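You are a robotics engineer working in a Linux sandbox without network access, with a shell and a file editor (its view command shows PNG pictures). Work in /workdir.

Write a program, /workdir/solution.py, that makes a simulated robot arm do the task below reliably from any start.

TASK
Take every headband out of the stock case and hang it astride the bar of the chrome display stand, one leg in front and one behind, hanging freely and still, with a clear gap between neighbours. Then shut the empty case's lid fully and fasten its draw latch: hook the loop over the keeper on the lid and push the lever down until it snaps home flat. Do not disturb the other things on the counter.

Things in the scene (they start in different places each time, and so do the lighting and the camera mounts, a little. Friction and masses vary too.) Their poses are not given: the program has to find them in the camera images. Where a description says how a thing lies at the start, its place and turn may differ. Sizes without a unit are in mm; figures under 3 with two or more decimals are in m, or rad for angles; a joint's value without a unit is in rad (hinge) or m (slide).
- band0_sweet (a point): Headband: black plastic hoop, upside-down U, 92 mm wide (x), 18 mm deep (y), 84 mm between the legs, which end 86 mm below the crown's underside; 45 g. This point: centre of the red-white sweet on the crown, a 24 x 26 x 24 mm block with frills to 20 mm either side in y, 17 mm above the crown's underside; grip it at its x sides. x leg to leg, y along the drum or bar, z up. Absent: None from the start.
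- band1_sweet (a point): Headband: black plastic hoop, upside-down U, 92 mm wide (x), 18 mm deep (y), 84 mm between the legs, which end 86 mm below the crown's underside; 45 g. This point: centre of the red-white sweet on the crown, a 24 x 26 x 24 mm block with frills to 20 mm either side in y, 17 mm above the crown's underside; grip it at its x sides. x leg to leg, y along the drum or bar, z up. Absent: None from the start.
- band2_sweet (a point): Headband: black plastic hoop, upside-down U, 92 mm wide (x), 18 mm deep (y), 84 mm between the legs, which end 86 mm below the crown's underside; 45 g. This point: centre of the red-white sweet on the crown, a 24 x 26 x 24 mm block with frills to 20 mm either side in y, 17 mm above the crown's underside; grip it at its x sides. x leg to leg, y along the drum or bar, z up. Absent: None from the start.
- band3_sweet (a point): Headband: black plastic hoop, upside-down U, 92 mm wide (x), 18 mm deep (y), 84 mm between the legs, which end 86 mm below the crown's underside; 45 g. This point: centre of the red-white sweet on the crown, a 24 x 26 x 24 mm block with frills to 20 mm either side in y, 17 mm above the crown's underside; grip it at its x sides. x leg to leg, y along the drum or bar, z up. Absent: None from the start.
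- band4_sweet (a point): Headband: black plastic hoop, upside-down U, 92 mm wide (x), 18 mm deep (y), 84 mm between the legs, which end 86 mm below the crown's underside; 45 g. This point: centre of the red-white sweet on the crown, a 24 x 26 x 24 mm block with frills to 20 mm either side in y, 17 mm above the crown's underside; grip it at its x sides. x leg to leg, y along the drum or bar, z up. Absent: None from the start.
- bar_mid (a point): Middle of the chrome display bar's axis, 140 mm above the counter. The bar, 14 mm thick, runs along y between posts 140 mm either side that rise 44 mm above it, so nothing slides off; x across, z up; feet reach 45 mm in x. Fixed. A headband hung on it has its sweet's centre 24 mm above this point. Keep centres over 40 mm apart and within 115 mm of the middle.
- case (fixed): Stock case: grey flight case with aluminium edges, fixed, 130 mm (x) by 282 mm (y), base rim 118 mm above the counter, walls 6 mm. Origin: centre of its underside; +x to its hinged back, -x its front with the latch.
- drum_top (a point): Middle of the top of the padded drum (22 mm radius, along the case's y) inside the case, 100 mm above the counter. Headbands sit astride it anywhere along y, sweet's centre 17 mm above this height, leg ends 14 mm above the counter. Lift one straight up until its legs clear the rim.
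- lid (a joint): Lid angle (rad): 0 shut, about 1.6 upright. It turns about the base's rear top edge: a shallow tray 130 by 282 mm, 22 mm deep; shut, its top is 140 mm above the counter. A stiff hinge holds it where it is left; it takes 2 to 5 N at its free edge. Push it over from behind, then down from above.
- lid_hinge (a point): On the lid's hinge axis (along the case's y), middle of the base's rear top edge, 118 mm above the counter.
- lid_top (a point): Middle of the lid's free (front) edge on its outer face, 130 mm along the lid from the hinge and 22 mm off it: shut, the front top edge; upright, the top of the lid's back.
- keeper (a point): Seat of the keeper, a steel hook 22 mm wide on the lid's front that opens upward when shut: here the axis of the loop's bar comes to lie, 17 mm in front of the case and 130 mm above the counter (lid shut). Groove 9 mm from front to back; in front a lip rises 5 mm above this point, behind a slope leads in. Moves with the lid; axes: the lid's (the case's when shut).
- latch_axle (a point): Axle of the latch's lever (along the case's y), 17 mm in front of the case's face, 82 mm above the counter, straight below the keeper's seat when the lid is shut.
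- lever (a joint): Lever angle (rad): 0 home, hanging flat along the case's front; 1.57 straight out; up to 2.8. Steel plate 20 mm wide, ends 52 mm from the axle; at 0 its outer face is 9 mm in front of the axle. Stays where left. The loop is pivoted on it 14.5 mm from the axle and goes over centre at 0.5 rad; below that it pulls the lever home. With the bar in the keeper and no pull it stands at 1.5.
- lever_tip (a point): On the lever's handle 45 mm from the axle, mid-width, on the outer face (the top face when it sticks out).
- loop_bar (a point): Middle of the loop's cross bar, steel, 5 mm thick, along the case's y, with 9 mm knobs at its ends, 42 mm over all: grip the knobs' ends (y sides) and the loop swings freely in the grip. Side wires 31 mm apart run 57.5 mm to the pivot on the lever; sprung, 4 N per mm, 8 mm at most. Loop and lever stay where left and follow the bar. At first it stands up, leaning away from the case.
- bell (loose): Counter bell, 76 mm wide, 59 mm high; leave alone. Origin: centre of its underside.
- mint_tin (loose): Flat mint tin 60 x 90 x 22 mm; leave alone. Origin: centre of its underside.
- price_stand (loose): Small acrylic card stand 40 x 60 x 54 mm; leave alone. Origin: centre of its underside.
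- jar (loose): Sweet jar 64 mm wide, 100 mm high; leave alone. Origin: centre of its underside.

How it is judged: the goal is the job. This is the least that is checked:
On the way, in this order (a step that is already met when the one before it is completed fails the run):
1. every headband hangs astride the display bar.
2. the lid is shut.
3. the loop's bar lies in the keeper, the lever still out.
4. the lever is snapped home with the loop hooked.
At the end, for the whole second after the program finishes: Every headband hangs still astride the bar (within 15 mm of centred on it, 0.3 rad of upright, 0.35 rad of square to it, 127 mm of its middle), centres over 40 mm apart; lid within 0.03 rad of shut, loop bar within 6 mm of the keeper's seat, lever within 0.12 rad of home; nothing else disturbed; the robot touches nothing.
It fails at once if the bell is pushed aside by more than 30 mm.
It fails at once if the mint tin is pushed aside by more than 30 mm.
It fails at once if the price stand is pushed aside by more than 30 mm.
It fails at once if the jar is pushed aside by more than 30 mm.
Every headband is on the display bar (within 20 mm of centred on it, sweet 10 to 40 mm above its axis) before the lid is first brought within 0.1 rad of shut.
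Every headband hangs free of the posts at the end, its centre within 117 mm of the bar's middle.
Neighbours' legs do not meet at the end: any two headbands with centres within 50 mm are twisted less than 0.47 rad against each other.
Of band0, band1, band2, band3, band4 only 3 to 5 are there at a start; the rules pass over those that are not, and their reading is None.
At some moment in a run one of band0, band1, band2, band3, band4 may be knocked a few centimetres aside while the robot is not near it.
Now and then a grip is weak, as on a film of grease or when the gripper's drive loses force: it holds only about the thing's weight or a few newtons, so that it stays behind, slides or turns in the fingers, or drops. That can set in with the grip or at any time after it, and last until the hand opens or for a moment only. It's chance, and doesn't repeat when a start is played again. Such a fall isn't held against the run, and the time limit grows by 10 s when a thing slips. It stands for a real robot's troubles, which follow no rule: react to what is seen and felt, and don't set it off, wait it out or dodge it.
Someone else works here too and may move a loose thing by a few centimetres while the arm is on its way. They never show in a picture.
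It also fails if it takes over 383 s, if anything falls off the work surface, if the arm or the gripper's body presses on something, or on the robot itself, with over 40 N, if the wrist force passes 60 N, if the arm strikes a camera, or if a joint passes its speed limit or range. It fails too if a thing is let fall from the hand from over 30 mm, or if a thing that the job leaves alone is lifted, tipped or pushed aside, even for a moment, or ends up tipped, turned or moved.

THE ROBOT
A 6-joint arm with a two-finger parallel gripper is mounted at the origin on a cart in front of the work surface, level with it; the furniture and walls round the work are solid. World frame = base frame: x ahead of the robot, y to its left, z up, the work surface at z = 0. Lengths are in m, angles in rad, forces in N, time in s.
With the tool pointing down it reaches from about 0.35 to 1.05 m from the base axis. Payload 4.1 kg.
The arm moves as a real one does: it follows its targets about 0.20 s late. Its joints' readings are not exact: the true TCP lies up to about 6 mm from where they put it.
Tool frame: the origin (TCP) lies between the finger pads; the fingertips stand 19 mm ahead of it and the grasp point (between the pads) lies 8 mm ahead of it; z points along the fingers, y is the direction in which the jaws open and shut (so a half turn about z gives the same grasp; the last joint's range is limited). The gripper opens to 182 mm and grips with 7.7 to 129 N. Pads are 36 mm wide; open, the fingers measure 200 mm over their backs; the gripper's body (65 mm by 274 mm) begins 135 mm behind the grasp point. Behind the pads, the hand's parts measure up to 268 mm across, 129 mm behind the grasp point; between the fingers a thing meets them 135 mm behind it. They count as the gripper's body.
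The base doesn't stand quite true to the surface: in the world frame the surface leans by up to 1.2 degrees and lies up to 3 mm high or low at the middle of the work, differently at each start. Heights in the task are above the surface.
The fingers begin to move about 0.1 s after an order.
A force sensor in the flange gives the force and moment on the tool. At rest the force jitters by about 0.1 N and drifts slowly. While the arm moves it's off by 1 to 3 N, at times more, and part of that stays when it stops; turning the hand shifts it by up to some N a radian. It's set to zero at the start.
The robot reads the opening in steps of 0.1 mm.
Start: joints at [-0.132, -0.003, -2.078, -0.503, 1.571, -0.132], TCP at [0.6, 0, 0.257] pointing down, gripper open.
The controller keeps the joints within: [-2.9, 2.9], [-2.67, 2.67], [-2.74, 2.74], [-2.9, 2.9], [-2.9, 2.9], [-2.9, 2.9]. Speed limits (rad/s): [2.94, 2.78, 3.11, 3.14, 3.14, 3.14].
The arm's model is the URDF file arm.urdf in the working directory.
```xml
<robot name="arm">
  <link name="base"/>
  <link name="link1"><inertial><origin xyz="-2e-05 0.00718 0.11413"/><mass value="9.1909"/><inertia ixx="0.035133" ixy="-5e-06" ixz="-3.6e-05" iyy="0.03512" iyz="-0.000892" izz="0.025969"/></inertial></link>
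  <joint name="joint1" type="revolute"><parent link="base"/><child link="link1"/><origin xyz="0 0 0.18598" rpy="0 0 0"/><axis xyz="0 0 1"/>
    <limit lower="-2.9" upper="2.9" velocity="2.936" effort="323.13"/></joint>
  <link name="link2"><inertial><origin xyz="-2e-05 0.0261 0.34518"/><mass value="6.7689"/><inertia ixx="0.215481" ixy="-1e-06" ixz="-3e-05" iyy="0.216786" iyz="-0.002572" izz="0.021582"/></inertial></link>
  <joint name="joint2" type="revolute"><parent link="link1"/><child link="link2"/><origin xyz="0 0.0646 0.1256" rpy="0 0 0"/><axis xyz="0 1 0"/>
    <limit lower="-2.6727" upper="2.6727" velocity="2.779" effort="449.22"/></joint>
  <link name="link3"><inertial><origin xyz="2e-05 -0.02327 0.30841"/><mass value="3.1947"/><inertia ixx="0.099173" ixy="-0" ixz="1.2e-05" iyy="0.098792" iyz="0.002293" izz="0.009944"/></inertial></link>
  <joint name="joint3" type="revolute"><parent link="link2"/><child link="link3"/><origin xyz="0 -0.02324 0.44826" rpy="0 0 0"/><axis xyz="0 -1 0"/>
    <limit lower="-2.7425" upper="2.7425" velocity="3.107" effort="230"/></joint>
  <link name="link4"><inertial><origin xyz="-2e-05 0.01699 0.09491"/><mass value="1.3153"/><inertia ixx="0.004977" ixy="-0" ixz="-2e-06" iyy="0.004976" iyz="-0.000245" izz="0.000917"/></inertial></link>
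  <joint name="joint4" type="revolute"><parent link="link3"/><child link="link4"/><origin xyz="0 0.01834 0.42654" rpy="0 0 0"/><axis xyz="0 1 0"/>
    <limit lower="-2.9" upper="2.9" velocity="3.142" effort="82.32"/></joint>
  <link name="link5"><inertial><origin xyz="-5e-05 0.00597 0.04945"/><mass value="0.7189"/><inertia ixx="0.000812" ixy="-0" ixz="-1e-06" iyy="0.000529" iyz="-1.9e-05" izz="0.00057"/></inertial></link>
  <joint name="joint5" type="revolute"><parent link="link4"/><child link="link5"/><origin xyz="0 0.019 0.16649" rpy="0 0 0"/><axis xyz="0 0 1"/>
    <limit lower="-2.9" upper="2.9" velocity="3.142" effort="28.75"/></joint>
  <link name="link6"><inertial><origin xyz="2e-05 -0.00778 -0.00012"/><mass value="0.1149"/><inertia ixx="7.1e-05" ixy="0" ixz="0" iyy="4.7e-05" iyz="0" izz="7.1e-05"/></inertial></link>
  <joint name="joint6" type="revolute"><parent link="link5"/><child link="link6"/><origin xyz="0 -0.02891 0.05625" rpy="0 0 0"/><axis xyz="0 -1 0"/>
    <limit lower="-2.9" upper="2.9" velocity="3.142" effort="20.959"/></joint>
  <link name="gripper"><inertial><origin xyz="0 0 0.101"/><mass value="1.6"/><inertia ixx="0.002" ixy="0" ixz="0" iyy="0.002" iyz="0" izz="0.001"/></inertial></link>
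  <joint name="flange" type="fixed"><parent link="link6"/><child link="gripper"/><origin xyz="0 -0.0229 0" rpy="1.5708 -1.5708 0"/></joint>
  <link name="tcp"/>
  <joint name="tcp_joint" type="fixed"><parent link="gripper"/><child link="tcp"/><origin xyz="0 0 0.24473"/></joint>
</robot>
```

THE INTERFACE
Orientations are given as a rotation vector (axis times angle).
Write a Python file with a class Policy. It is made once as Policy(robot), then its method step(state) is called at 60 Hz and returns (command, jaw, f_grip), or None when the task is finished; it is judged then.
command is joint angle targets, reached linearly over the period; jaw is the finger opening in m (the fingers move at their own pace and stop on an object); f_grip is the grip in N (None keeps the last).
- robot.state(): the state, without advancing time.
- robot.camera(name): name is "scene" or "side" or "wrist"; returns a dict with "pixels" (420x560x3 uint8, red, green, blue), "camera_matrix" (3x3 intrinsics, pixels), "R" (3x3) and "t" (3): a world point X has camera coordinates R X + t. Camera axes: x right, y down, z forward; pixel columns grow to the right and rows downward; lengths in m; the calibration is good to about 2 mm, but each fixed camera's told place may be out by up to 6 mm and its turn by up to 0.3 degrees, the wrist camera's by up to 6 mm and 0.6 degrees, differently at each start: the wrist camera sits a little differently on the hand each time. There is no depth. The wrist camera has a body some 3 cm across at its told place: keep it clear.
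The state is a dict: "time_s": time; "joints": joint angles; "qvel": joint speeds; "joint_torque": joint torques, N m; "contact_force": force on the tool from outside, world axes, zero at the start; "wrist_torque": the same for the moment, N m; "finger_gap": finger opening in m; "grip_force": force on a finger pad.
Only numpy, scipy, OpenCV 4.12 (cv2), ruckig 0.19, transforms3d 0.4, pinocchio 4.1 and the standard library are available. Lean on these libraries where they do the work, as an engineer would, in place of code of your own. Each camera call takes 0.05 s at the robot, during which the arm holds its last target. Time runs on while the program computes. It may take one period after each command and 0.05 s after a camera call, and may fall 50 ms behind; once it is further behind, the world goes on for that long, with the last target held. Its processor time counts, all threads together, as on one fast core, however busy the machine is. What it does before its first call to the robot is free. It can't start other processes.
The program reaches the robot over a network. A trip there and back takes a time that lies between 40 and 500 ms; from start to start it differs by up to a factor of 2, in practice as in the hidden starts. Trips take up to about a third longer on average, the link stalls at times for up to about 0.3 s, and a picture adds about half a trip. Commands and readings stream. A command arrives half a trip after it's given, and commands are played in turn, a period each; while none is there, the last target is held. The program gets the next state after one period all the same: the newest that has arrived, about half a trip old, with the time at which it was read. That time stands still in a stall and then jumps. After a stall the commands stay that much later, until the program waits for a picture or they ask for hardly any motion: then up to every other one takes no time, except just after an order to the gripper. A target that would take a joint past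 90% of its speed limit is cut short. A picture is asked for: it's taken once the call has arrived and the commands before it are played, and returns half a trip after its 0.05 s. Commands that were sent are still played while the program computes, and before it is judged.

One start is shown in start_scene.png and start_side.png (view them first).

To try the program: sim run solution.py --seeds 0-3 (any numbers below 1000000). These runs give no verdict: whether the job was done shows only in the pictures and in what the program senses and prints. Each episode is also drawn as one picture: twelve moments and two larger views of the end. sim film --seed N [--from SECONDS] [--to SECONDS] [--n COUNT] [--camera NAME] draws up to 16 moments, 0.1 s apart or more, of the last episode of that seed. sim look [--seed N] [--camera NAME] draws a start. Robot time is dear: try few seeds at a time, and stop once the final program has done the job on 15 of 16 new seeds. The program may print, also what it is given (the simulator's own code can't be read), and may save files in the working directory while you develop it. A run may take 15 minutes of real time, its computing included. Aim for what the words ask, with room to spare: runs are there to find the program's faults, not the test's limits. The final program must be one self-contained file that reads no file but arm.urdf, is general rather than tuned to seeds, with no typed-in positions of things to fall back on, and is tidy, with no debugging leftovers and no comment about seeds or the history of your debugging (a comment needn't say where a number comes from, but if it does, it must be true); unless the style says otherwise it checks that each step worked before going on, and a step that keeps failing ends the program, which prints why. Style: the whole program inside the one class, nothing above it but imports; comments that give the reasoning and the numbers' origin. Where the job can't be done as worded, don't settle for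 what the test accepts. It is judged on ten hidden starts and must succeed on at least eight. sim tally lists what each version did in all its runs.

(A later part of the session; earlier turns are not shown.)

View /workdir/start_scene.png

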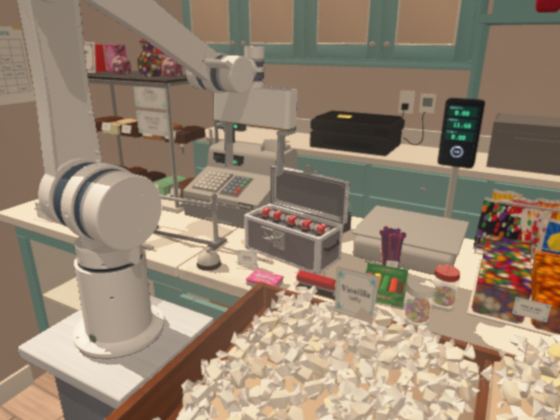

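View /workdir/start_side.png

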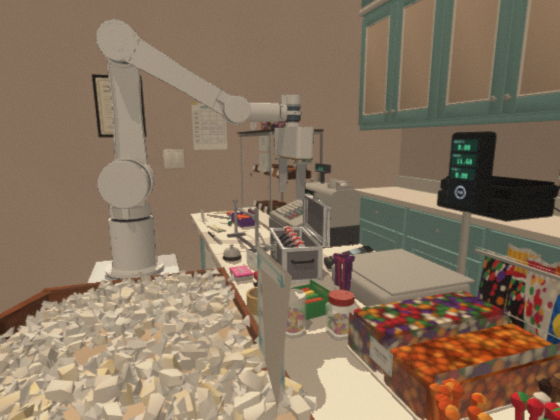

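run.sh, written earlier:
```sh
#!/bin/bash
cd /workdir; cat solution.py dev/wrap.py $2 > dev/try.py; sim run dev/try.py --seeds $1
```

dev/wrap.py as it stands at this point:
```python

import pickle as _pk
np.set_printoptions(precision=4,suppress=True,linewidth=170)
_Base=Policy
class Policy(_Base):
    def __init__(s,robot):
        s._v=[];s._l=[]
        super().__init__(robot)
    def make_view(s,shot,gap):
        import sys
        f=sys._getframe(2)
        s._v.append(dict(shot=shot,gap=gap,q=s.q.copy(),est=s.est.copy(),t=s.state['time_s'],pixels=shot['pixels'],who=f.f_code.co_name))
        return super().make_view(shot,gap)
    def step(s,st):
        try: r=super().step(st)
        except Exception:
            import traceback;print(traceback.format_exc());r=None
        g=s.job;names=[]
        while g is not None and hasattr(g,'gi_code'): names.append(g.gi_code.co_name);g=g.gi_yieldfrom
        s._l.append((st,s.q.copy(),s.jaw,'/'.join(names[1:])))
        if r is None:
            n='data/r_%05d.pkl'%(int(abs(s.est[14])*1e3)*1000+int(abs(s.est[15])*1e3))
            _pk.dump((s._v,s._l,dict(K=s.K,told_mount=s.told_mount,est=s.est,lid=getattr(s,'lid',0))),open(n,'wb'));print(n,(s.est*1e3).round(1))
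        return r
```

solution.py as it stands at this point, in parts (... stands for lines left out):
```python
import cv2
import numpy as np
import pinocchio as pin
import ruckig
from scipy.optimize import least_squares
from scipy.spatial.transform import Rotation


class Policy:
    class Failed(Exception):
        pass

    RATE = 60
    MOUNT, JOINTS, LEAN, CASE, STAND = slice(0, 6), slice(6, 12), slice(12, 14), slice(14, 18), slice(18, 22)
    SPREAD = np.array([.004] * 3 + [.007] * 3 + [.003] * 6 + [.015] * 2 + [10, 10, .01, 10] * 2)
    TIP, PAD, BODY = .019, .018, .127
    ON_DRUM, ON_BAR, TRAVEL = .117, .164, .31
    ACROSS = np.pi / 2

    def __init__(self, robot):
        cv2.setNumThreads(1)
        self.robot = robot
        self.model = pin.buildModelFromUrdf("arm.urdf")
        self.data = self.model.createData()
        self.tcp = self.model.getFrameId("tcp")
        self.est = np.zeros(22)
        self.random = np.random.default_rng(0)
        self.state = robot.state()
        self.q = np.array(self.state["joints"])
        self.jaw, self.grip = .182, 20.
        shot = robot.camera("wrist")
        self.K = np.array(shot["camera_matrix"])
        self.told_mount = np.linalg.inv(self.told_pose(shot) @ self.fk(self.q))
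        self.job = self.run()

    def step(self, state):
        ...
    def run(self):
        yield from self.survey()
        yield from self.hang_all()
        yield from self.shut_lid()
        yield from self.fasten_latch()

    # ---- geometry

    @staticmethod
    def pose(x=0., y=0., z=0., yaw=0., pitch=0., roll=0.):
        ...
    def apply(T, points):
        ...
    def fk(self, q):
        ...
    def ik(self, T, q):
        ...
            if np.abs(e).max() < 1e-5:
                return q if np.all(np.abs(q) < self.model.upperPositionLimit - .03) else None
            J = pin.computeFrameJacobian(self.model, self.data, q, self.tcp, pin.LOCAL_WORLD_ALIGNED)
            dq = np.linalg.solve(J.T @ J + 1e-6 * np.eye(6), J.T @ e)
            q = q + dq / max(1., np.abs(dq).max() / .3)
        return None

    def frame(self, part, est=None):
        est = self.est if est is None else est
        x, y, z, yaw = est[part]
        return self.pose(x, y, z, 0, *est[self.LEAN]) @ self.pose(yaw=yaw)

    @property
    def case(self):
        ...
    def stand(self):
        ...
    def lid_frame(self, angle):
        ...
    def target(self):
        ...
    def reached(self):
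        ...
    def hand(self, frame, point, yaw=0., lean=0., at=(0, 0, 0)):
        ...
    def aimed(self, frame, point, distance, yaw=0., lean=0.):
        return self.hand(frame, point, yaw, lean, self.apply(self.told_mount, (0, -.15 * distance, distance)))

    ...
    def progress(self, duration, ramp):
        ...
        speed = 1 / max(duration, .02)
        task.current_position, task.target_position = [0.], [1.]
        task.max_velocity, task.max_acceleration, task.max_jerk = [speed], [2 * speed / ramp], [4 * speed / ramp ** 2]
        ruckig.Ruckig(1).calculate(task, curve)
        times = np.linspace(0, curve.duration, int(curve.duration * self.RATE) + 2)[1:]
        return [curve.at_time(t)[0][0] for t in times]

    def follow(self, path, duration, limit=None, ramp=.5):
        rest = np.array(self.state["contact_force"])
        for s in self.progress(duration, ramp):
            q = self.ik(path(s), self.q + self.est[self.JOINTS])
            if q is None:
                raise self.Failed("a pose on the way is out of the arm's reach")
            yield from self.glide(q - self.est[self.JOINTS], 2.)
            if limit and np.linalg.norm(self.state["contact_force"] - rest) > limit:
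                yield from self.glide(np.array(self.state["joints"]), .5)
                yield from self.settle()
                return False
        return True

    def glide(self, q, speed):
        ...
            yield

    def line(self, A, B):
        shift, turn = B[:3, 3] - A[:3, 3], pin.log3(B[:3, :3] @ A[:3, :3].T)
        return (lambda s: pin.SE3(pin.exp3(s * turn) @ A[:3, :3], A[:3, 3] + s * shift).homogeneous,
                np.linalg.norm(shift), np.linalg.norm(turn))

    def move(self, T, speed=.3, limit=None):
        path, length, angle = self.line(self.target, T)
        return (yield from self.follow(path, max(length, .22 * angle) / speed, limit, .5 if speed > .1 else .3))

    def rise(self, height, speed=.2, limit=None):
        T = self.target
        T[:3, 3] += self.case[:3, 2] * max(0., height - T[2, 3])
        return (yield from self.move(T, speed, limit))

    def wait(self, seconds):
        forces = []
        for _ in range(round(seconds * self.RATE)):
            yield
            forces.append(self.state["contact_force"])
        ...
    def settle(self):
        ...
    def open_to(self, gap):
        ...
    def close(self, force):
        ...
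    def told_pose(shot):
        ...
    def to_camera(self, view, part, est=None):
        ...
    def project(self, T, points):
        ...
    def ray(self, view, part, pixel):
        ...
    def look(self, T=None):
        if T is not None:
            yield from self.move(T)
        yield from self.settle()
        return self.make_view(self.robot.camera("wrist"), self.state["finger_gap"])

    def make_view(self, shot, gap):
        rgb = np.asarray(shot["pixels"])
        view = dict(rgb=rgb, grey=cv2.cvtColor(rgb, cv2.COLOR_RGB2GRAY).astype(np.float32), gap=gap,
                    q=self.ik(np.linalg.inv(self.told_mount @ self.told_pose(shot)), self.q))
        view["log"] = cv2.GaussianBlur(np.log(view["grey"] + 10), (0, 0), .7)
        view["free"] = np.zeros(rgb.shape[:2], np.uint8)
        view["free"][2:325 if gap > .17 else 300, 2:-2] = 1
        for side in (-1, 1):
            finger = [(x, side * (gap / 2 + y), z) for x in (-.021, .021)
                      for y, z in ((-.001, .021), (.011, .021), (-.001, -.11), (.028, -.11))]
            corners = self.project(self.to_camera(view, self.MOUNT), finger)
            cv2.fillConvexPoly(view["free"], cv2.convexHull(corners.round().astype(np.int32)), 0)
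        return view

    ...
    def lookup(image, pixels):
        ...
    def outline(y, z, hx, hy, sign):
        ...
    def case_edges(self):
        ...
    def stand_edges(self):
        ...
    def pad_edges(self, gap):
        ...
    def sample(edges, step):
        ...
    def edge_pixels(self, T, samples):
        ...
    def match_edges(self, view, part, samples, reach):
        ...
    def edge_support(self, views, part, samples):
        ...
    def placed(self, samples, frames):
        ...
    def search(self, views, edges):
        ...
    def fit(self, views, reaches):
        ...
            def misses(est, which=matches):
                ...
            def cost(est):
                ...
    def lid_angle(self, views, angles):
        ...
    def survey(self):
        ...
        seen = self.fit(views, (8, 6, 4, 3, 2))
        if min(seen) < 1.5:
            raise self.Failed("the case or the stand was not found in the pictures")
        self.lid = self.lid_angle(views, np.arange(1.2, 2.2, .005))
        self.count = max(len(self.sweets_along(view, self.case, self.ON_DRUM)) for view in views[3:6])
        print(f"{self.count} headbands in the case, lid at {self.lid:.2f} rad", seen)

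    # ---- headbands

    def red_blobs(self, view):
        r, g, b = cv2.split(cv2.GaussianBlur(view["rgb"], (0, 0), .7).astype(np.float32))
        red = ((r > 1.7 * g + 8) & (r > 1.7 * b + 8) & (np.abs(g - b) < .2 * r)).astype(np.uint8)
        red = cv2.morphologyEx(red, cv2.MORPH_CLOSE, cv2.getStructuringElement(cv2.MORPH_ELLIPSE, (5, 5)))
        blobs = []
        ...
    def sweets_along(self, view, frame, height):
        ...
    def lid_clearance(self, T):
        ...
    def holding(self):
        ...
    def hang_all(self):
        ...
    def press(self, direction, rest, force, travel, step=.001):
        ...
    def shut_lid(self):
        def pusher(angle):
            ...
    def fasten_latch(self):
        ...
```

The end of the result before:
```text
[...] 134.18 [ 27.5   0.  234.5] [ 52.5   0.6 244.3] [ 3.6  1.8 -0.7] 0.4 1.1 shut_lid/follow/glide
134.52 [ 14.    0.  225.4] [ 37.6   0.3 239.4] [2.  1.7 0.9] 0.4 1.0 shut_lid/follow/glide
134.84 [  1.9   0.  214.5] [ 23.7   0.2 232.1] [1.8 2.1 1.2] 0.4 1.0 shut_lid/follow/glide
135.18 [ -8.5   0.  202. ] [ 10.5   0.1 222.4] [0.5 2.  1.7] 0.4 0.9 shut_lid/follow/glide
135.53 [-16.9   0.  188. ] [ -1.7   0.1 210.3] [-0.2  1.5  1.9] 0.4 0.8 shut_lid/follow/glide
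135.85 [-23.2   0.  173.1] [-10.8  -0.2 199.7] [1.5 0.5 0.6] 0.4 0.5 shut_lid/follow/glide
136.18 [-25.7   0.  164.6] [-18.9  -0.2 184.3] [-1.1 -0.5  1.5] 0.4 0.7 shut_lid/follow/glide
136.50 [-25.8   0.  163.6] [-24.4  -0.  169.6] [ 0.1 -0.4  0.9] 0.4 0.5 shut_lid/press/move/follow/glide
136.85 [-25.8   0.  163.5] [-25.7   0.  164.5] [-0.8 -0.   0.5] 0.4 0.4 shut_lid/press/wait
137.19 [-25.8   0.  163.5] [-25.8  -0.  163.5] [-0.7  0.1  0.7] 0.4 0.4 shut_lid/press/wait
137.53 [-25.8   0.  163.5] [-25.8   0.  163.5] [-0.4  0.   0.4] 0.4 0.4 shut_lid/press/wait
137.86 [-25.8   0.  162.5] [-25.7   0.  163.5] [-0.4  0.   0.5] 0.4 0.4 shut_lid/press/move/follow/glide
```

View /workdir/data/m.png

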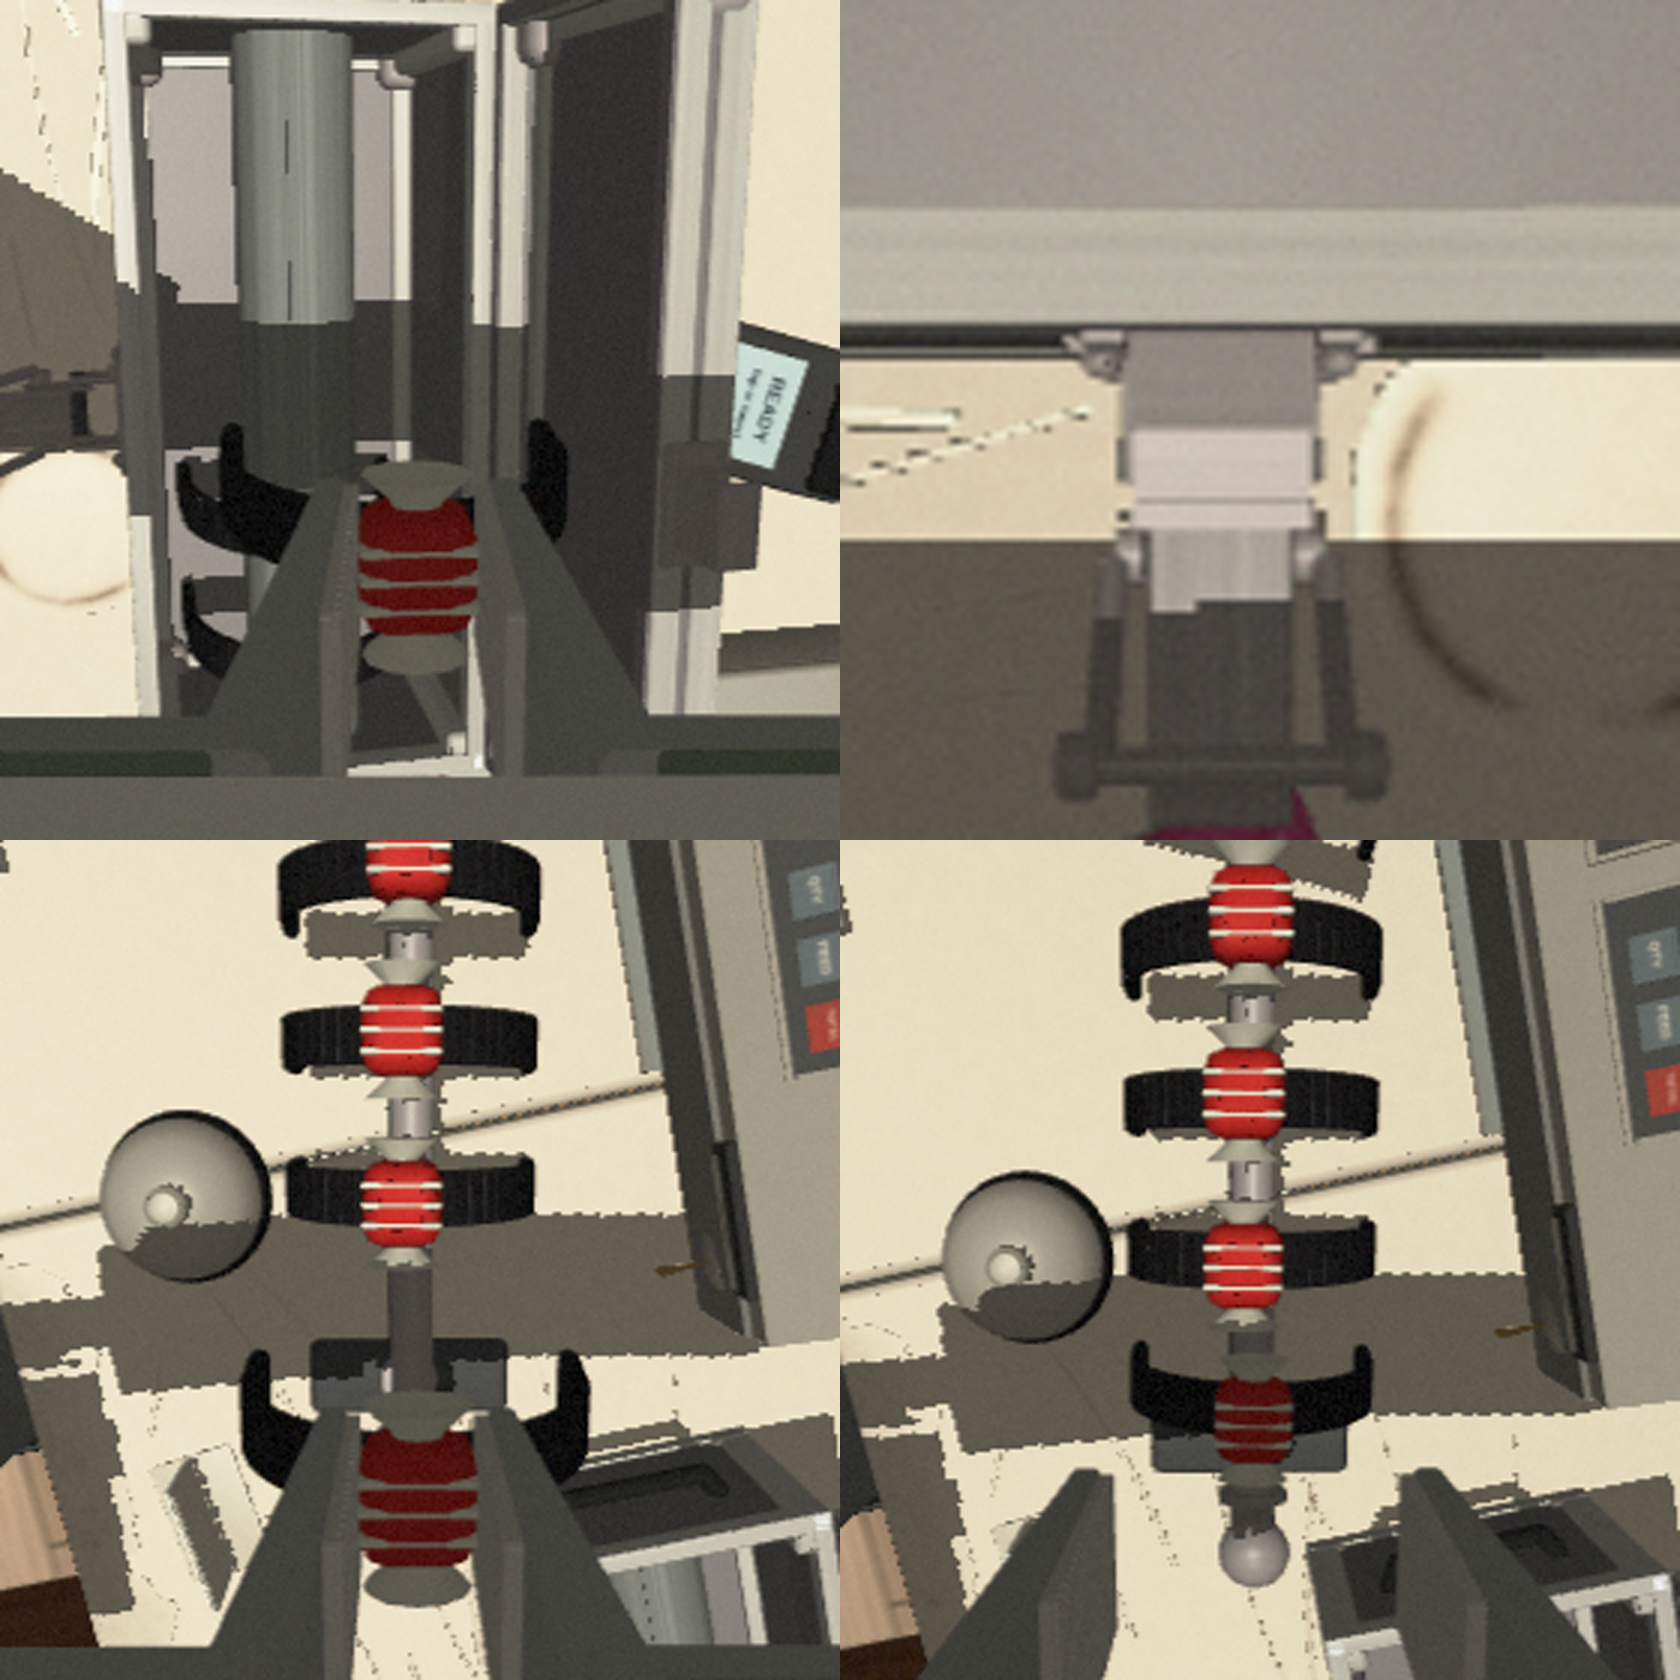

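```bash
cd /workdir; cat > dev/edit1.py <<'E'
s=open('solution.py').read()
s=s[:s.index('    # ---- headbands')]
s=s.replace("ON_DRUM, ON_BAR, TRAVEL = .117, .164, .31","""ON_DRUM, ON_BAR, TRAVEL = .117, .164, .32
    AXLE, SEAT = np.array([-.082, 0, .082]), np.array([-.082, 0, .13])
    CRANK, LOOP = .0145, .0575
    BAND_GAP = .05""")
s=s.replace('self.q = np.array(self.state["joints"])\n        self.jaw','self.q = self.home = np.array(self.state["joints"])\n        self.hung = []\n        self.jaw')
s=s.replace("""        yield from self.fasten_latch()
""","""        yield from self.fasten_latch()
        if not (yield from self.tidy_bar()):
            raise self.Failed("a headband has left the bar")
        print("Done: headbands hung, lid shut, latch fastened")
""")
s=s.replace("""    def follow(self, path, duration, limit=None, ramp=.5):
        rest = np.array(self.state["contact_force"])
""","""    def follow(self, path, duration, limit=None, ramp=.5, rest=None):
        rest = np.array(self.state["contact_force"]) if rest is None else rest
""")
s=s.replace("""    def move(self, T, speed=.3, limit=None):""","""    def move(self, T, speed=.3, limit=None, rest=None):""").replace(".5 if speed > .1 else .3))",".5 if speed > .1 else .3, rest))")
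s=s.replace("""    def rise(self, height, speed=.2, limit=None):
        T = self.target
        T[:3, 3] += self.case[:3, 2] * max(0., height - T[2, 3])
        return (yield from self.move(T, speed, limit))
""","""    def travel(self, T, speed=.3):
        q = self.solve(T)
        if q is not None and abs(q[5] - self.q[5]) > 2.4:
            start, spin = self.target, q[5] - self.q[5] - np.sign(q[5] - self.q[5])
            yield from self.follow(lambda s: start @ self.pose(yaw=s * spin), abs(spin) / 1.4)
        yield from self.move(T, speed)

    def rise(self, height, speed=.15, limit=None):
        climb = height - (np.linalg.inv(self.case) @ self.target)[2, 3]
        return climb < .001 or (yield from self.move(self.raised(self.target, climb), speed, limit))
""")
s=s.replace("""            yield from self.move(T)
        yield from self.settle()
        return self.make""","""            yield from self.travel(T)
        yield from self.settle()
        return self.picture()

    def picture(self):
        return self.make""")
s=s.replace("""    def frame(self, part""","""    def solve(self, T):
        q = self.home.copy()
        q[0] = np.arctan2(T[1, 3], T[0, 3]) + self.home[0]
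        heading = np.arctan2(T[1, 0] + T[0, 1], T[0, 0] - T[1, 1])
        q[5] = (q[0] - heading + np.pi) % (2 * np.pi) - np.pi
        return self.ik(T, q)

    def reachable(self, *poses):
        return all(q is not None and np.all(np.abs(q) < self.model.upperPositionLimit - .05) and abs(q[4] - np.pi / 2) < 1.2
                   for q in map(self.solve, poses))

    def raised(self, T, height):
        return self.pose(*self.case[:3, 2] * height) @ T

    def frame(self, part""")
s=s.replace("""        return self.hand(frame, point, yaw, lean, self.apply(self.told_mount, (0, -.15 * distance, distance)))
""","""        for d in distance + np.arange(0, .2, .02):
            T = self.hand(frame, point, yaw, lean, self.apply(self.told_mount, (0, -.15 * d, d)))
            if self.reachable(T):
                break
        return T
""")
s+='''    # ---- seeing headbands

    def red_blobs(self, view):
        r, g, b = cv2.split(cv2.GaussianBlur(view["rgb"], (0, 0), .7).astype(np.float32))
        red = ((r > 1.7 * g + 8) & (r > 1.7 * b + 8) & (np.abs(g - b) < .2 * r)).astype(np.uint8)
        red = cv2.morphologyEx(red, cv2.MORPH_CLOSE, cv2.getStructuringElement(cv2.MORPH_ELLIPSE, (7, 7)))
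        blobs = []
        for contour in cv2.findContours(red, cv2.RETR_EXTERNAL, cv2.CHAIN_APPROX_SIMPLE)[0]:
            hull = cv2.convexHull(contour)[:, 0]
            m = cv2.moments(hull)
            if m["m00"] > 60 and hull.min() > 0 and hull[:, 0].max() < red.shape[1] - 1:
                blobs.append((np.array([m["m10"], m["m01"]]) / m["m00"], np.sqrt(m["m00"]) / self.K[0, 0], hull))
        return blobs

    def on_plane(self, view, frame, pixel, height):
        eye, d = self.ray(view, frame, pixel)
        return eye + d * (height - eye[2]) / d[2]

    def sweets_along(self, view, frame, height):
        found = []
        for pixel, _, hull in self.red_blobs(view):
            p = self.on_plane(view, frame, pixel, height)
            width, length, _ = np.ptp([self.on_plane(view, frame, u, height) for u in hull], axis=0)
            if abs(p[0]) < .025 and abs(p[1]) < .135 and .015 < width < .04 and length > .014:
                n = 1 + int((length - .014) / .03)
                found += [p + (0, y, 0) for y in (np.linspace(-.5, .5, n) * (length - .026) if n > 1 else [0])]
        return sorted(found, key=lambda p: -p[1])

    @staticmethod
    def hoop():
        half = [(.044 * np.sin(a), .044 * np.cos(a) - .059) for a in np.linspace(.45, np.pi / 2, 8)]
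        half += [(.044, z) for z in np.linspace(-.066, -.099, 5)]
        return np.array([(side * x, y, z) for x, z in half for side in (-1, 1) for y in (-.007, 0, .007)])

    def hoop_support(self, views, part, poses, crown_only=False):
        hoop = self.hoop()
        hoop = hoop[hoop[:, 2] > -.05] if crown_only else hoop
        points = hoop @ poses[:, :3, :3].transpose(0, 2, 1) + poses[:, None, :3, 3]
        total, count = 0., 0.
        for view in views:
            u = self.project(self.to_camera(view, part), points)
            free = self.lookup(view["free"], u)
            total = total + (free * self.lookup(view["black"], u)).sum(1)
            count = count + free.sum(1)
        return total / np.maximum(count, len(hoop) * len(views) / 3)

    def upright_band(self, view, frame, sweet):
        twists = np.arange(-.7, .71, .02)
        poses = np.array([frame @ self.pose(*sweet, twist) for twist in twists])
        support = self.hoop_support([view], np.eye(4), poses, crown_only=True)
        twist = twists[support > support.max() - .03].mean()
        return frame @ self.pose(*sweet, twist), twist

    def triangulate(self, views):
        sights = [(k, *self.ray(view, np.eye(4), pixel), size) for k, view in enumerate(views)
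                  for pixel, size, _ in self.red_blobs(view)]

        def meet(group):
            across = [np.eye(3) - np.outer(d, d) / (d @ d) for _, _, d, _ in group]
            return np.linalg.lstsq(sum(across), sum(A @ s[1] for A, s in zip(across, group)), rcond=None)[0]

        def agrees(p, eye, d, size):
            depth = (p - eye) @ d / (d @ d)
            return np.linalg.norm(eye + depth * d - p) < .005 and .014 < size * depth < .03

        groups = []
        for i, a in enumerate(sights):
            for b in (b for b in sights[:i] if b[0] != a[0]):
                p = meet([a, b])
                if -.02 < p[2] < .3 and agrees(p, *a[1:]) and agrees(p, *b[1:]):
                    groups.append({k for k, sight in enumerate(sights) if agrees(p, *sight[1:])})
        points, used = [], set()
        for group in sorted(groups, key=len, reverse=True):
            if not group & used:
                used |= group
                points.append(meet([sights[k] for k in group]))
        return points

    def free_band(self, views, sweet):
        poses = np.tile(self.pose(*sweet), (4000, 1, 1))
        poses[:, :3, :3] = Rotation.random(len(poses), self.random).as_matrix()
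        for spread in (.12, .06, .03):
            best = poses[np.argsort(self.hoop_support(views, np.eye(4), poses))[-12:]]
            poses = np.repeat(best, 50, axis=0)
            poses[:, :3, :3] = poses[:, :3, :3] @ Rotation.from_rotvec(self.random.normal(0, spread, (len(poses), 3))).as_matrix()
        support = self.hoop_support(views, np.eye(4), poses)
        return poses[support.argmax()], support.max()

    def astride(self, point, frame, height):
        x, y, z = self.apply(np.linalg.inv(frame), point)
        return abs(x) < .014 and abs(y) < .135 and abs(z - height) < .006

    # ---- planning grips

    @staticmethod
    def block(low, high):
        axes = [np.linspace(a, b, int((b - a) / .008) + 2) if b > a else [a] for a, b in zip(low, high)]
        return np.stack(np.meshgrid(*axes), -1).reshape(-1, 3)

    def obstacles(self):
        case = [self.block((x, -.141, .02), (x, .141, .118)) for x in (-.065, -.059, .059, .065)]
        case += [self.block((-.065, y, .02), (.065, y, .118)) for y in (-.141, -.135, .135, .141)]
        case += [self.block((x, -.13, z), (x, .13, z)) for x, z in ((-.022, .078), (-.016, .094), (0, .1), (.016, .094), (.022, .078))]
        case += [self.block((-.135, -.021, .08), (-.08, .021, .13))]
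        lid = [self.block((-.131, -.142, z), (0, .142, z)) for z in (0, .023)]
        lid += [self.block((-.155, -.011, .005), (-.131, .011, .019))]
        stand = [self.block((-.005, -.14, z - .005), (.005, .14, z + .005)) for z in (.003, .14)]
        for y in (-.14, .14):
            stand += [self.block((-.008, y - .008, 0), (.008, y + .008, .184)),
                      self.block((-.045, y - .018, .008), (.045, y + .018, .008))]
        for y in self.hung:
            stand += [self.band_points() + (0, y, self.ON_BAR)]
        return np.vstack([self.apply(T, np.vstack(points)) for T, points in
                          ((self.case, case), (self.lid_frame(self.lid), lid), (self.stand, stand))])

    def band_points(self):
        return np.vstack([self.hoop(), self.block((-.012, -.013, -.012), (.012, .013, .012))])

    def clearance(self, T, points):
        p = self.apply(np.linalg.inv(T), points)
        p[:, 1] = np.abs(p[:, 1])
        eye = self.told_mount[:3, 3]
        to_case = np.linalg.inv(self.case) @ T
        gaps = []
        for low, high in (((-self.PAD, .012, -self.BODY), (self.PAD, self.BAND_GAP / 2 + .01, self.TIP)),
                          ((-.0325, -.07, -self.BODY), (.0325, .07, .006 - self.BODY)),
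                          ((-.0325, -.137, -.245), (.0325, .137, -self.BODY)), (eye - .025, eye + .025)):
            gaps.append(np.maximum(low - p, p - high).max(1).min())
            corners = [(x, y, z) for x in (low[0], high[0]) for y in (-high[1], high[1]) for z in (low[2], high[2])]
            gaps.append(self.apply(to_case, corners)[:, 2].min() + .002)
        return min(gaps)

    def plan_grip(self, band, points, shifts=(0, -.004, .004, -.008, .008)):
        options = []
        for swing in np.radians([0, -12, 12, -24, 24, -36, 36, -45, 45, -52, 52]):
            past = min(.008, .0146 * np.cos(swing) - .009 * abs(np.sin(swing)) - .001)
            for lean in np.arange(-.3, .31, .03):
                for yaw in (self.ACROSS, -self.ACROSS):
                    T = self.hand(band @ self.pose(roll=swing), (0, 0, 0), yaw, lean, (0, 0, self.TIP - past + .012 * abs(lean)))
                    tilt, turn = np.arccos(min(1, -T[2, 2])), self.line(self.target, T)[2]
                    if tilt < 1.:
                        options.append((2 * abs(swing) + 2 * abs(lean) + tilt + .05 * turn, T, np.sign(yaw)))
        for _, T, way in sorted(options, key=lambda option: option[0])[:120]:
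            if self.reachable(T, T @ self.pose(z=-.06), self.raised(T, .1), self.raised(T, .2)):
                for shift in shifts:
                    grip = T @ self.pose(x=way * shift)
                    if self.clearance(grip, points) > .004 and self.clearance(self.raised(grip, .04), points) > .004:
                        return grip
        return None

    # ---- moving headbands

    def holding(self):
        return .019 < self.state["finger_gap"] < .031

    def take(self, grip):
        self.jaw = self.BAND_GAP
        if not ((yield from self.move(self.raised(grip, .035), .12, 12)) and (yield from self.move(grip, .04, 6))):
            return False
        yield from self.settle()
        yield from self.close(15.)
        return self.holding()

    def release(self):
        yield from self.settle()
        yield from self.open_to(self.BAND_GAP)
        yield from self.move(self.raised(self.target, .03), .08)

    def sweet_in_hand(self, view, held):
        expected = self.project(self.to_camera(view, self.MOUNT), held[:3, 3])
        pixel = min([blob[0] for blob in self.red_blobs(view) if np.linalg.norm(blob[0] - expected) < 20],
                    key=lambda u: np.linalg.norm(u - expected), default=expected)
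        eye, d = self.ray(view, self.MOUNT, pixel)
        return pixel, eye[2] + d[2] * (held[0, 3] - eye[0]) / d[0]

    def slots(self):
        return np.linspace(1, -1, self.count) * min(.1, .03 * (self.count - 1))

    def free_slot(self):
        places = np.r_[np.arange(self.slots()[min(len(self.hung), self.count - 1)], -.111, -.002), np.arange(.11, -.111, -.002)]
        room = np.abs(places[:, None] - np.r_[self.hung, 1.]).min(1)
        return places[np.minimum(room, .046).argmax()]

    def plan_release(self, held, y):
        points = self.obstacles()
        poses = [self.stand @ self.pose(0, y, self.ON_BAR, yaw) @ np.linalg.inv(held) for yaw in (0, np.pi)]
        poses.sort(key=lambda T: self.line(self.target, T)[2])
        for height in np.arange(.0015, .021, .003):
            for T in (self.raised(T, height) for T in poses):
                if self.reachable(T, self.raised(T, .14)) and self.clearance(T, points) > .001:
                    return T
        raise self.Failed("no room on the bar for the headband in the hand")

    def carry_to_bar(self, band, grip):
        held = np.linalg.inv(grip) @ band
        jaws = np.array([0, np.sign(held[1, 0]), 0])
        held[:3, :3] = Rotation.align_vectors(jaws, held[:3, 0])[0].as_matrix() @ held[:3, :3]
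        depth = self.sweet_in_hand(self.picture(), held)[1]
        if not ((yield from self.move(self.raised(grip, .012), .04, 20))
                and (yield from self.move(self.raised(band @ np.linalg.inv(held), .045), .07, 20))
                and self.holding() and (yield from self.rise(self.TRAVEL, limit=15)) and self.holding()):
            return False
        slot = self.free_slot()
        above = self.raised(self.pose(*self.stand[:3, 1] * -.025) @ self.plan_release(held, slot), .145)
        way = self.apply(np.linalg.inv(self.case), np.linspace(self.target[:3, 3], above[:3, 3]))
        if np.any((way[:, 0] > .01) & (np.abs(way[:, 1]) < .17)) or self.line(self.target, above)[2] > 1.:
            yield from self.rise(self.TRAVEL + .08)
            yield from self.travel(self.raised(above, .08))
        view = yield from self.look(above)
        if not self.holding():
            return False
        pixel, depth_now = self.sweet_in_hand(view, held)
        sag = np.clip(depth_now - depth, 0, .015)
        swings = np.array([held @ self.pose(roll=a) for a in np.r_[0, np.arange(-.9, .91, .03)]])
        support = self.hoop_support([view], self.MOUNT, swings)
        print("  in hand", round(self.state["time_s"]), self.state["finger_gap"], np.array([depth, depth_now, support[0], support.max(), support.argmax()]))
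        if support.max() > max(.6, support[0] + .3):
            held = swings[support.argmax()]
        own = self.on_plane(view, self.stand, pixel, self.ON_BAR)
        for p in self.sweets_along(view, self.stand, self.ON_BAR):
            if self.hung and np.linalg.norm(p - own) > .025:
                self.hung[np.abs(np.subtract(self.hung, p[1])).argmin()] = p[1]
        slot = self.free_slot()
        T = self.raised(self.plan_release(held, slot), sag)
        yield from self.travel(self.raised(T, .135), .15)
        if not (yield from self.move(self.raised(T, .015), .12, 10)):
            yield from self.rise(self.TRAVEL)
            raise self.Failed("the headband met something on its way down to the bar")
        yield from self.move(T, .02, 4)
        yield from self.release()
        yield from self.rise(self.TRAVEL)
        view = yield from self.look(self.aimed(self.stand, (0, slot, self.ON_BAR), .39, self.ACROSS))
        near = [p for p in self.sweets_along(view, self.stand, self.ON_BAR)
                if abs(p[0]) < .012 and np.abs(np.r_[self.hung, slot] - p[1]).argmin() == len(self.hung)]
        print("  hung", slot, near)
        self.hung += [p[1] for p in near[:1]]
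        return bool(near)

    def next_in_case(self):
        self.jaw = .09
        view = yield from self.look(self.aimed(self.case, (-.01, 0, .118), .44, self.ACROSS))
        sweets = self.sweets_along(view, self.case, self.ON_DRUM)
        if not sweets:
            return None
        self.jaw = self.BAND_GAP
        view = yield from self.look(self.hand(self.case, (0, sweets[0][1], .22), self.ACROSS))
        sweets = self.sweets_along(view, self.case, self.ON_DRUM) or sweets
        band, twist = self.upright_band(view, self.case, sweets[0])
        print("case", sweets[0], twist)
        return band, [self.apply(self.case, self.band_points() + p) for p in sweets[1:]]

    def find_fallen(self):
        self.jaw = .182
        views = []
        for frame, x, y in ((self.case, 0, -.05), (self.case, -.08, .07), (self.stand, .03, -.18),
                            (self.stand, -.03, -.02), (self.stand, 0, .12)):
            views.append((yield from self.look(self.aimed(np.eye(4), self.apply(frame, (x, y, 0)), .66))))
        sweets = self.triangulate(views)
        self.hung = [self.apply(np.linalg.inv(self.stand), p)[1] for p in sweets if self.astride(p, self.stand, self.ON_BAR)]
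        stock = [p for p in sweets if self.astride(p, self.case, self.ON_DRUM)]
        others = [p for p in sweets if not self.astride(p, self.stand, self.ON_BAR) and not self.astride(p, self.case, self.ON_DRUM)]
        print("search", self.hung, stock, others)
        if len(self.hung) + len(stock) >= self.count or not others:
            return None
        sweet = max(others, key=lambda p: self.free_band(views, p)[1])
        for yaw, offset in ((0, (0, .1, 0)), (0, (0, -.1, 0)), (self.ACROSS, (-.06, 0, 0)), (self.ACROSS, (.07, 0, 0))):
            views.append((yield from self.look(self.aimed(np.eye(4), sweet + offset, .55 - sweet[2], yaw))))
        sweet = min(self.triangulate(views[-4:]) or [sweet], key=lambda p: np.linalg.norm(p - sweet))
        band, support = self.free_band(views[-4:], sweet)
        print("fallen", band, support)
        if support < .35:
            return None
        return band, [p + self.band_points() @ self.case[:3, :3].T for p in stock]

    def turn_fallen(self, band, points):
        up = self.case[:3, 2]
        swing = -np.sign(band[:3, 1] @ up) * np.pi / 2
        grips = [self.hand(band @ self.pose(z=.007, roll=swing), (0, 0, 0), yaw, 0, (0, 0, self.TIP - .005))
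                 for yaw in (self.ACROSS, -self.ACROSS)]
        grips = [T for T in grips if T[2, 2] < -.7 and self.reachable(T) and self.clearance(T, points) > .002]
        middle = self.apply(band, (0, 0, -.045))
        changes = [(abs(a) + 25 * np.hypot(x, y), self.pose(*middle + (x, y, 0), a) @ self.pose(*-middle))
                   for a in np.arange(-3, 3.1, .5) for x in (0, -.04, .04, .08) for y in (0, -.04, .04)]
        for _, change in sorted(changes, key=lambda c: c[0]):
            laid = change @ band
            outline = self.apply(laid, self.band_points())
            usable = [T for T in grips if self.reachable(change @ T)]
            if usable and cdist(outline, points).min() > .008 and self.plan_grip(laid, points) is not None:
                yield from self.travel(self.raised(usable[0], self.TRAVEL - usable[0][2, 3]))
                if (yield from self.take(usable[0])):
                    yield from self.rise(self.TRAVEL, limit=15)
                    yield from self.travel(change @ self.target)
                    if (yield from self.move(self.raised(change @ usable[0], .07), .15, 10)):
                        yield from self.move(self.raised(change @ usable[0], .002), .03, 4)
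                    yield from self.release()
                return
        raise self.Failed("a headband lies where the hand cannot grip it")

    def hang_all(self):
        mishaps, lost = 0, False
        while mishaps < 6:
            if not lost and len(self.hung) >= self.count:
                if (yield from self.tidy_bar()):
                    return
                mishaps, lost = mishaps + 1, True
            found = (yield from self.find_fallen()) if lost else None
            if lost and len(self.hung) >= self.count:
                lost = False
                continue
            found = found or (yield from self.next_in_case())
            lost = not (found and (yield from self.transfer(*found)))
            if lost:
                mishaps += 1
                print("A headband did not reach the bar; looking for it")
        raise self.Failed("the headbands could not all be hung")

    def transfer(self, band, neighbours):
        points = np.vstack([self.obstacles()] + neighbours)
        grip = self.plan_grip(band, points)
        if grip is None:
            yield from self.rise(self.TRAVEL)
            yield from self.turn_fallen(band, points)
        else:
            print("  grip", (np.linalg.inv(band) @ grip)[:3, 2:].T.ravel())
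            if self.target[2, 3] > .28:
                yield from self.travel(self.raised(grip, self.TRAVEL + .02 - grip[2, 3]))
            if (yield from self.take(grip)) and (yield from self.carry_to_bar(band, grip)):
                return True
            if self.jaw == 0 and self.state["finger_gap"] > .003:
                yield from self.move(self.raised(grip, .003), .05, 8)
            yield from self.open_to(self.BAND_GAP)
        yield from self.rise(self.TRAVEL)
        return False

    def tidy_bar(self):
        for _ in range(8):
            yield from self.rise(self.TRAVEL)
            self.jaw = .09
            views = []
            for x in (.09, 0):
                views.append((yield from self.look(self.aimed(self.stand, (x, 0, self.ON_BAR), .42, self.ACROSS))))
            slanted, sweets = (self.sweets_along(view, self.stand, self.ON_BAR) for view in views)
            if len(sweets) < self.count or any(abs(p[0]) > .014 for p in sweets + slanted):
                return False
            bands, twists = zip(*(self.upright_band(views[1], self.stand, p) for p in sweets))
            x, y, _ = np.transpose(sweets)
            print("bar", round(self.state["time_s"]), x, y, np.array(twists), np.array(slanted)[:, 0])
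            tight = -np.diff(y) < .045
            wrong = np.r_[tight, False] | np.r_[False, tight] | (np.abs(y) > .111) | (np.abs(twists) > .17) | (np.abs(x) > .009)
            if not wrong.any():
                return True
            goals = np.clip(self.slots(), np.r_[y[1:] + .043, -1], np.r_[1, y[:-1] - .043])
            k = np.argmax(np.abs(goals - y) + .1 * np.abs(twists) + np.abs(x) + .003 * wrong)
            self.hung = list(np.delete(y, k))
            grip = self.plan_grip(bands[k], self.obstacles())
            if grip is None:
                raise self.Failed("no room to grip a headband that hangs out of place")
            print("Moving a headband that hangs out of place")
            if (yield from self.take(grip)):
                T = self.stand @ self.pose(0, goals[k], self.ON_BAR) @ np.linalg.inv(bands[k]) @ grip
                for waypoint in (self.raised(grip, .006), self.raised(T, .006), self.raised(T, .001)):
                    yield from self.move(waypoint, .03, 10)
            yield from self.release()
        raise self.Failed("the headbands will not stay spaced on the bar")

    # ---- lid

    def press(self, direction, travel, rest):
        yield from self.settle()
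        free = yield from self.move(self.pose(*direction * travel) @ self.target, .0008, 7, rest)
        return not free

    def shut_lid(self):
        at = (-self.PAD, 0, self.TIP)

        def pusher(angle):
            return self.hand(self.case, self.apply(np.linalg.inv(self.case) @ self.lid_frame(angle), (-.11, 0, .022)), at=at)
        for _ in range(3):
            self.jaw = 0.
            start = self.lid + .18
            yield from self.travel(self.raised(pusher(start), self.TRAVEL - pusher(start)[2, 3]))
            yield from self.move(pusher(start), .08, 8)
            yield from self.settle()
            rest = yield from self.wait(.2)
            swung = yield from self.follow(lambda s: pusher(start + s * (.025 - start)), 2.5 * start, 20, 1.)
            stopped = swung and (yield from self.press(-self.case[:3, 2], .008, rest))
            height = self.apply(np.linalg.inv(self.case) @ self.reached, at)[2]
            print("lid", swung, stopped, height)
            yield from self.move(self.raised(self.target, .06), .08)
            if stopped and abs(height - .14) < .003:
                self.est[self.CASE][2] += height - .14
                self.lid = 0.
                return
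            yield from self.rise(self.TRAVEL)
            self.jaw = .182
            view = yield from self.look(self.aimed(self.case, (0, 0, .118), .45, 0, .3))
            self.lid = self.lid_angle([view], np.arange(0, 2.2, .005))
        raise self.Failed("the lid does not shut")

    # ---- latch

    def lever_angle(self, bar):
        d = bar - self.AXLE
        reach = np.linalg.norm(d, axis=-1)
        opening = np.arccos(np.clip((reach ** 2 + self.CRANK ** 2 - self.LOOP ** 2) / (2 * reach * self.CRANK), -1, 1))
        return .5 + np.pi - np.arctan2(-d[..., 0], d[..., 2]) - opening

    def on_lever(self, angle, along, out=0.):
        return self.AXLE + np.stack([-along * np.sin(angle) - out * np.cos(angle), 0 * angle,
                                     out * np.sin(angle) - along * np.cos(angle)], -1)

    def loop_samples(self, bars, levers):
        wire = self.on_lever(levers - .5, self.CRANK) - bars
        along = wire / np.linalg.norm(wire, axis=1, keepdims=True)
        ey, ones = np.tile([0., 1, 0], (len(bars), 1)), np.ones((len(bars), 1))
        rows = [(bars + y * ey, ey, .0025) for y in (-.009, -.003, .003, .009)]
        rows += [(bars + y * ey, ey, .0045) for y in (-.019, -.017, .017, .019)]
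        rows += [(bars + y * ey + s * wire, along, .0017) for y in (-.0155, .0155) for s in (.15, .35, .55, .75)]
        rows += [(bars + y * ey, along, 0.) for y in (-.021, .021)]
        return np.stack([np.c_[p, d, side * r * ones, 0 * ones] for p, d, r in rows for side in (-1, 1)], 1)

    def locate_loop(self, views, lever=None):
        bars = np.mgrid[-.16:-.07:.001, 0:1, .04:.156:.001].reshape(3, -1).T
        bars = bars[np.abs(np.linalg.norm(bars - self.AXLE, axis=1) - self.LOOP) < self.CRANK + .001]
        for _ in range(2):
            levers = self.lever_angle(bars) if lever is None else np.full(len(bars), lever)
            support = self.edge_support(views, self.CASE, self.loop_samples(bars, levers))
            best = bars[support.argmax()]
            bars = best + np.mgrid[-4:5, 0:1, -4:5].reshape(3, -1).T * .00025
        print("loop", round(self.state["time_s"]), best, support.max(), self.lever_angle(best))
        return best

    def find_loop(self, lever=None):
        self.jaw = .07
        yield from self.rise(.21)
        views = []
        for roll, lean in ((.45, -.1), (0, -.6), (-.45, -.1), (0, 0)):
            views.append((yield from self.look(self.aimed(self.case @ self.pose(-.105, 0, .125, roll=roll), (0, 0, 0), .32, 0, lean))))
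        return self.locate_loop(views, lever)

    def seated(self, bar):
        return abs(bar[0] - self.SEAT[0]) < .004 and abs(bar[2] - self.SEAT[2]) < .004

    def hook_loop(self, bar):
        at = (.008, 0, .01)
        grip = self.hand(self.case, bar, at=at)
        yield from self.open_to(.06)
        yield from self.move(self.raised(grip, .04), .12)
        if (yield from self.move(grip, .04, 6)):
            yield from self.settle()
            rest = yield from self.wait(.2)
            if abs((yield from self.close(12.)) - .042) < .004:
                side = np.clip(((yield from self.wait(.3)) - rest) @ self.case[:3, 1] / 15e3, -.002, .002)
                print("  side", side, self.state["finger_gap"])
                d = bar - self.AXLE
                bearing, reach = np.arctan2(-d[0], d[2]), np.linalg.norm(d)

                def swing(bearings, reaches):
                    def path(s):
                        a, r = np.interp(s, (0, 1), bearings), np.interp(s, (0, 1), reaches)
                        return self.hand(self.case, self.AXLE + (-r * np.sin(a), side, r * np.cos(a)), at=at)
                    return self.follow(path, np.hypot(.06 * np.ptp(bearings), 2 * np.ptp(reaches)) / .02, 20, .4, rest)
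                clear = max(bearing, .35)
                for bearings, reaches in (((bearing, clear), (reach, reach)), ((clear, .35), (reach, .0595)),
                                          ((.35, -.01), (.0595, .0595)), ((-.01, -.01), (.0595, .0485))):
                    if not (yield from swing(bearings, reaches)):
                        break
                yield from self.settle()
            yield from self.open_to(.06)
        yield from self.move(self.raised(self.target, .03), .06)

    def push_lever(self):
        at = (0, .009, self.TIP)

        def pusher(angle):
            return self.hand(self.case, self.on_lever(angle, .04, .009), self.ACROSS, np.interp(angle, (.2, 1.), (.08, 0)), at)
        self.jaw = 0.
        start = np.pi / 2
        yield from self.travel(self.raised(pusher(start), .1))
        yield from self.move(self.raised(pusher(start), .025), .08, 10)
        yield from self.settle()
        rest = yield from self.wait(.2)
        stopped = ((yield from self.move(pusher(start), .025, 20, rest))
                   and (yield from self.follow(lambda s: pusher(start + s * (.08 - start)), 4., 25, .5, rest))
                   and (yield from self.press(self.case[:3, 0], .008, rest)))
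        proud = self.on_lever(0., .04, .009)[0] - self.apply(np.linalg.inv(self.case) @ self.reached, at)[0]
        print("lever", stopped, proud)
        yield from self.move(self.raised(self.pose(*self.case[:3, 0] * -.012) @ self.target, .015), .04)
        return stopped and proud < .003

    def fasten_latch(self):
        bar = yield from self.find_loop()
        for _ in range(5):
            if not self.seated(bar):
                yield from self.hook_loop(bar)
                bar = yield from self.find_loop()
            if self.seated(bar):
                home = yield from self.push_lever()
                bar = yield from self.find_loop(0. if home else None)
                if home and self.seated(bar):
                    return
        raise self.Failed("the latch could not be fastened")
'''
s=s.replace("from scipy.spatial.transform","from scipy.spatial.distance import cdist\nfrom scipy.spatial.transform")
s=s.replace('''        view["free"] = np.zeros''','''        view["black"] = cv2.GaussianBlur(1 / (1 + (rgb.max(2).astype(np.float32) / 32) ** 6), (0, 0), 1.)
        view["free"] = np.zeros''')
open('solution.py','w').write(s)
E
python3 dev/edit1.py; sed -i 's/f=sys._getframe(2)/f=sys._getframe(3)/' dev/wrap.py; dev/run.sh 2
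```

```text
seed 2: ran (200.53 s, 2.77 s of it while the program computed)
  peaks (forces smoothed over 0.04 s; joint_speed as a share of its limit): {'wrist_N': 33.99, 'joint_speed': 0.5}; upsets: ['band4 knocked at 55.1 s']
  printed:
    3 headbands in the case, lid at 1.61 rad [np.float64(3.798507462686567), np.float64(3.4285714285714284)]
    case [-0.0008  0.1093  0.117 ] 0.030000000000000693
      grip [ 0.03    0.     -0.9996 -0.0003 -0.      0.0114]
      in hand 38 0.024198 [ 0.0101  0.0099  0.7063  0.7524 27.    ]
      hung 0.06 [array([-0.0014,  0.0608,  0.164 ])]
    case [0.0005 0.0007 0.117 ] 6.661338147750939e-16
      grip [ 0.2085 -0.     -0.978  -0.0028  0.      0.0132]
      in hand 62 0.025197 [ 0.0128  0.0129  0.2665  0.5099 26.    ]
      hung 0.0 [array([-0.0025,  0.0004,  0.164 ])]
    case [-0.0013 -0.1053  0.117 ] -0.011111111111110454
      grip [ 0.03   -0.     -0.9996 -0.0003 -0.      0.0114]
      in hand 86 0.024198 [ 0.0109  0.011   0.705   0.7457 30.    ]
      hung -0.06 [array([-0.0012, -0.0589,  0.164 ])]
    bar 98 [-0.0032 -0.0036 -0.001 ] [ 0.0729  0.0007 -0.059 ] [ 0.04 -0.01  0.  ] [-0.0039 -0.0037 -0.0012]
    lid True True 0.1407306510980136
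    loop 122 [-0.1225  0.      0.1298] 0.38418441348605686 1.8385904502148847
      side -0.0001710146601424522 0.041847
    loop 145 [-0.0793  0.      0.1363] 0.25129633479648167 2.0290269541084656
      side -0.00023247226082633555 0.041847
    loop 164 [-0.0858  0.      0.131 ] 0.2582770453559028 1.496267310298006
    lever True 0.00012130408715040064
    loop 192 [-0.0845  0.      0.1303] 0.24398952060275608 1.4442792495810828
    bar 199 [-0.0035 -0.0034 -0.0011] [ 0.0727  0.0008 -0.0587] [0.05 0.   0.  ] [-0.0038 -0.0037 -0.0012]
    Done: headbands hung, lid shut, latch fastened
    data/r_561174.pkl [   0.3   -2.9    0.7   -2.9   -3.7    3.3   -0.     1.8   -2.1    5.4    2.     7.6   -6.6    9.5  561.9 -174.8   -1.3 -265.6  457.2  272.9    3.9 -221.6]
seed 2 drawn, picture: /workdir/pics/film_6_2.png
1 run
```

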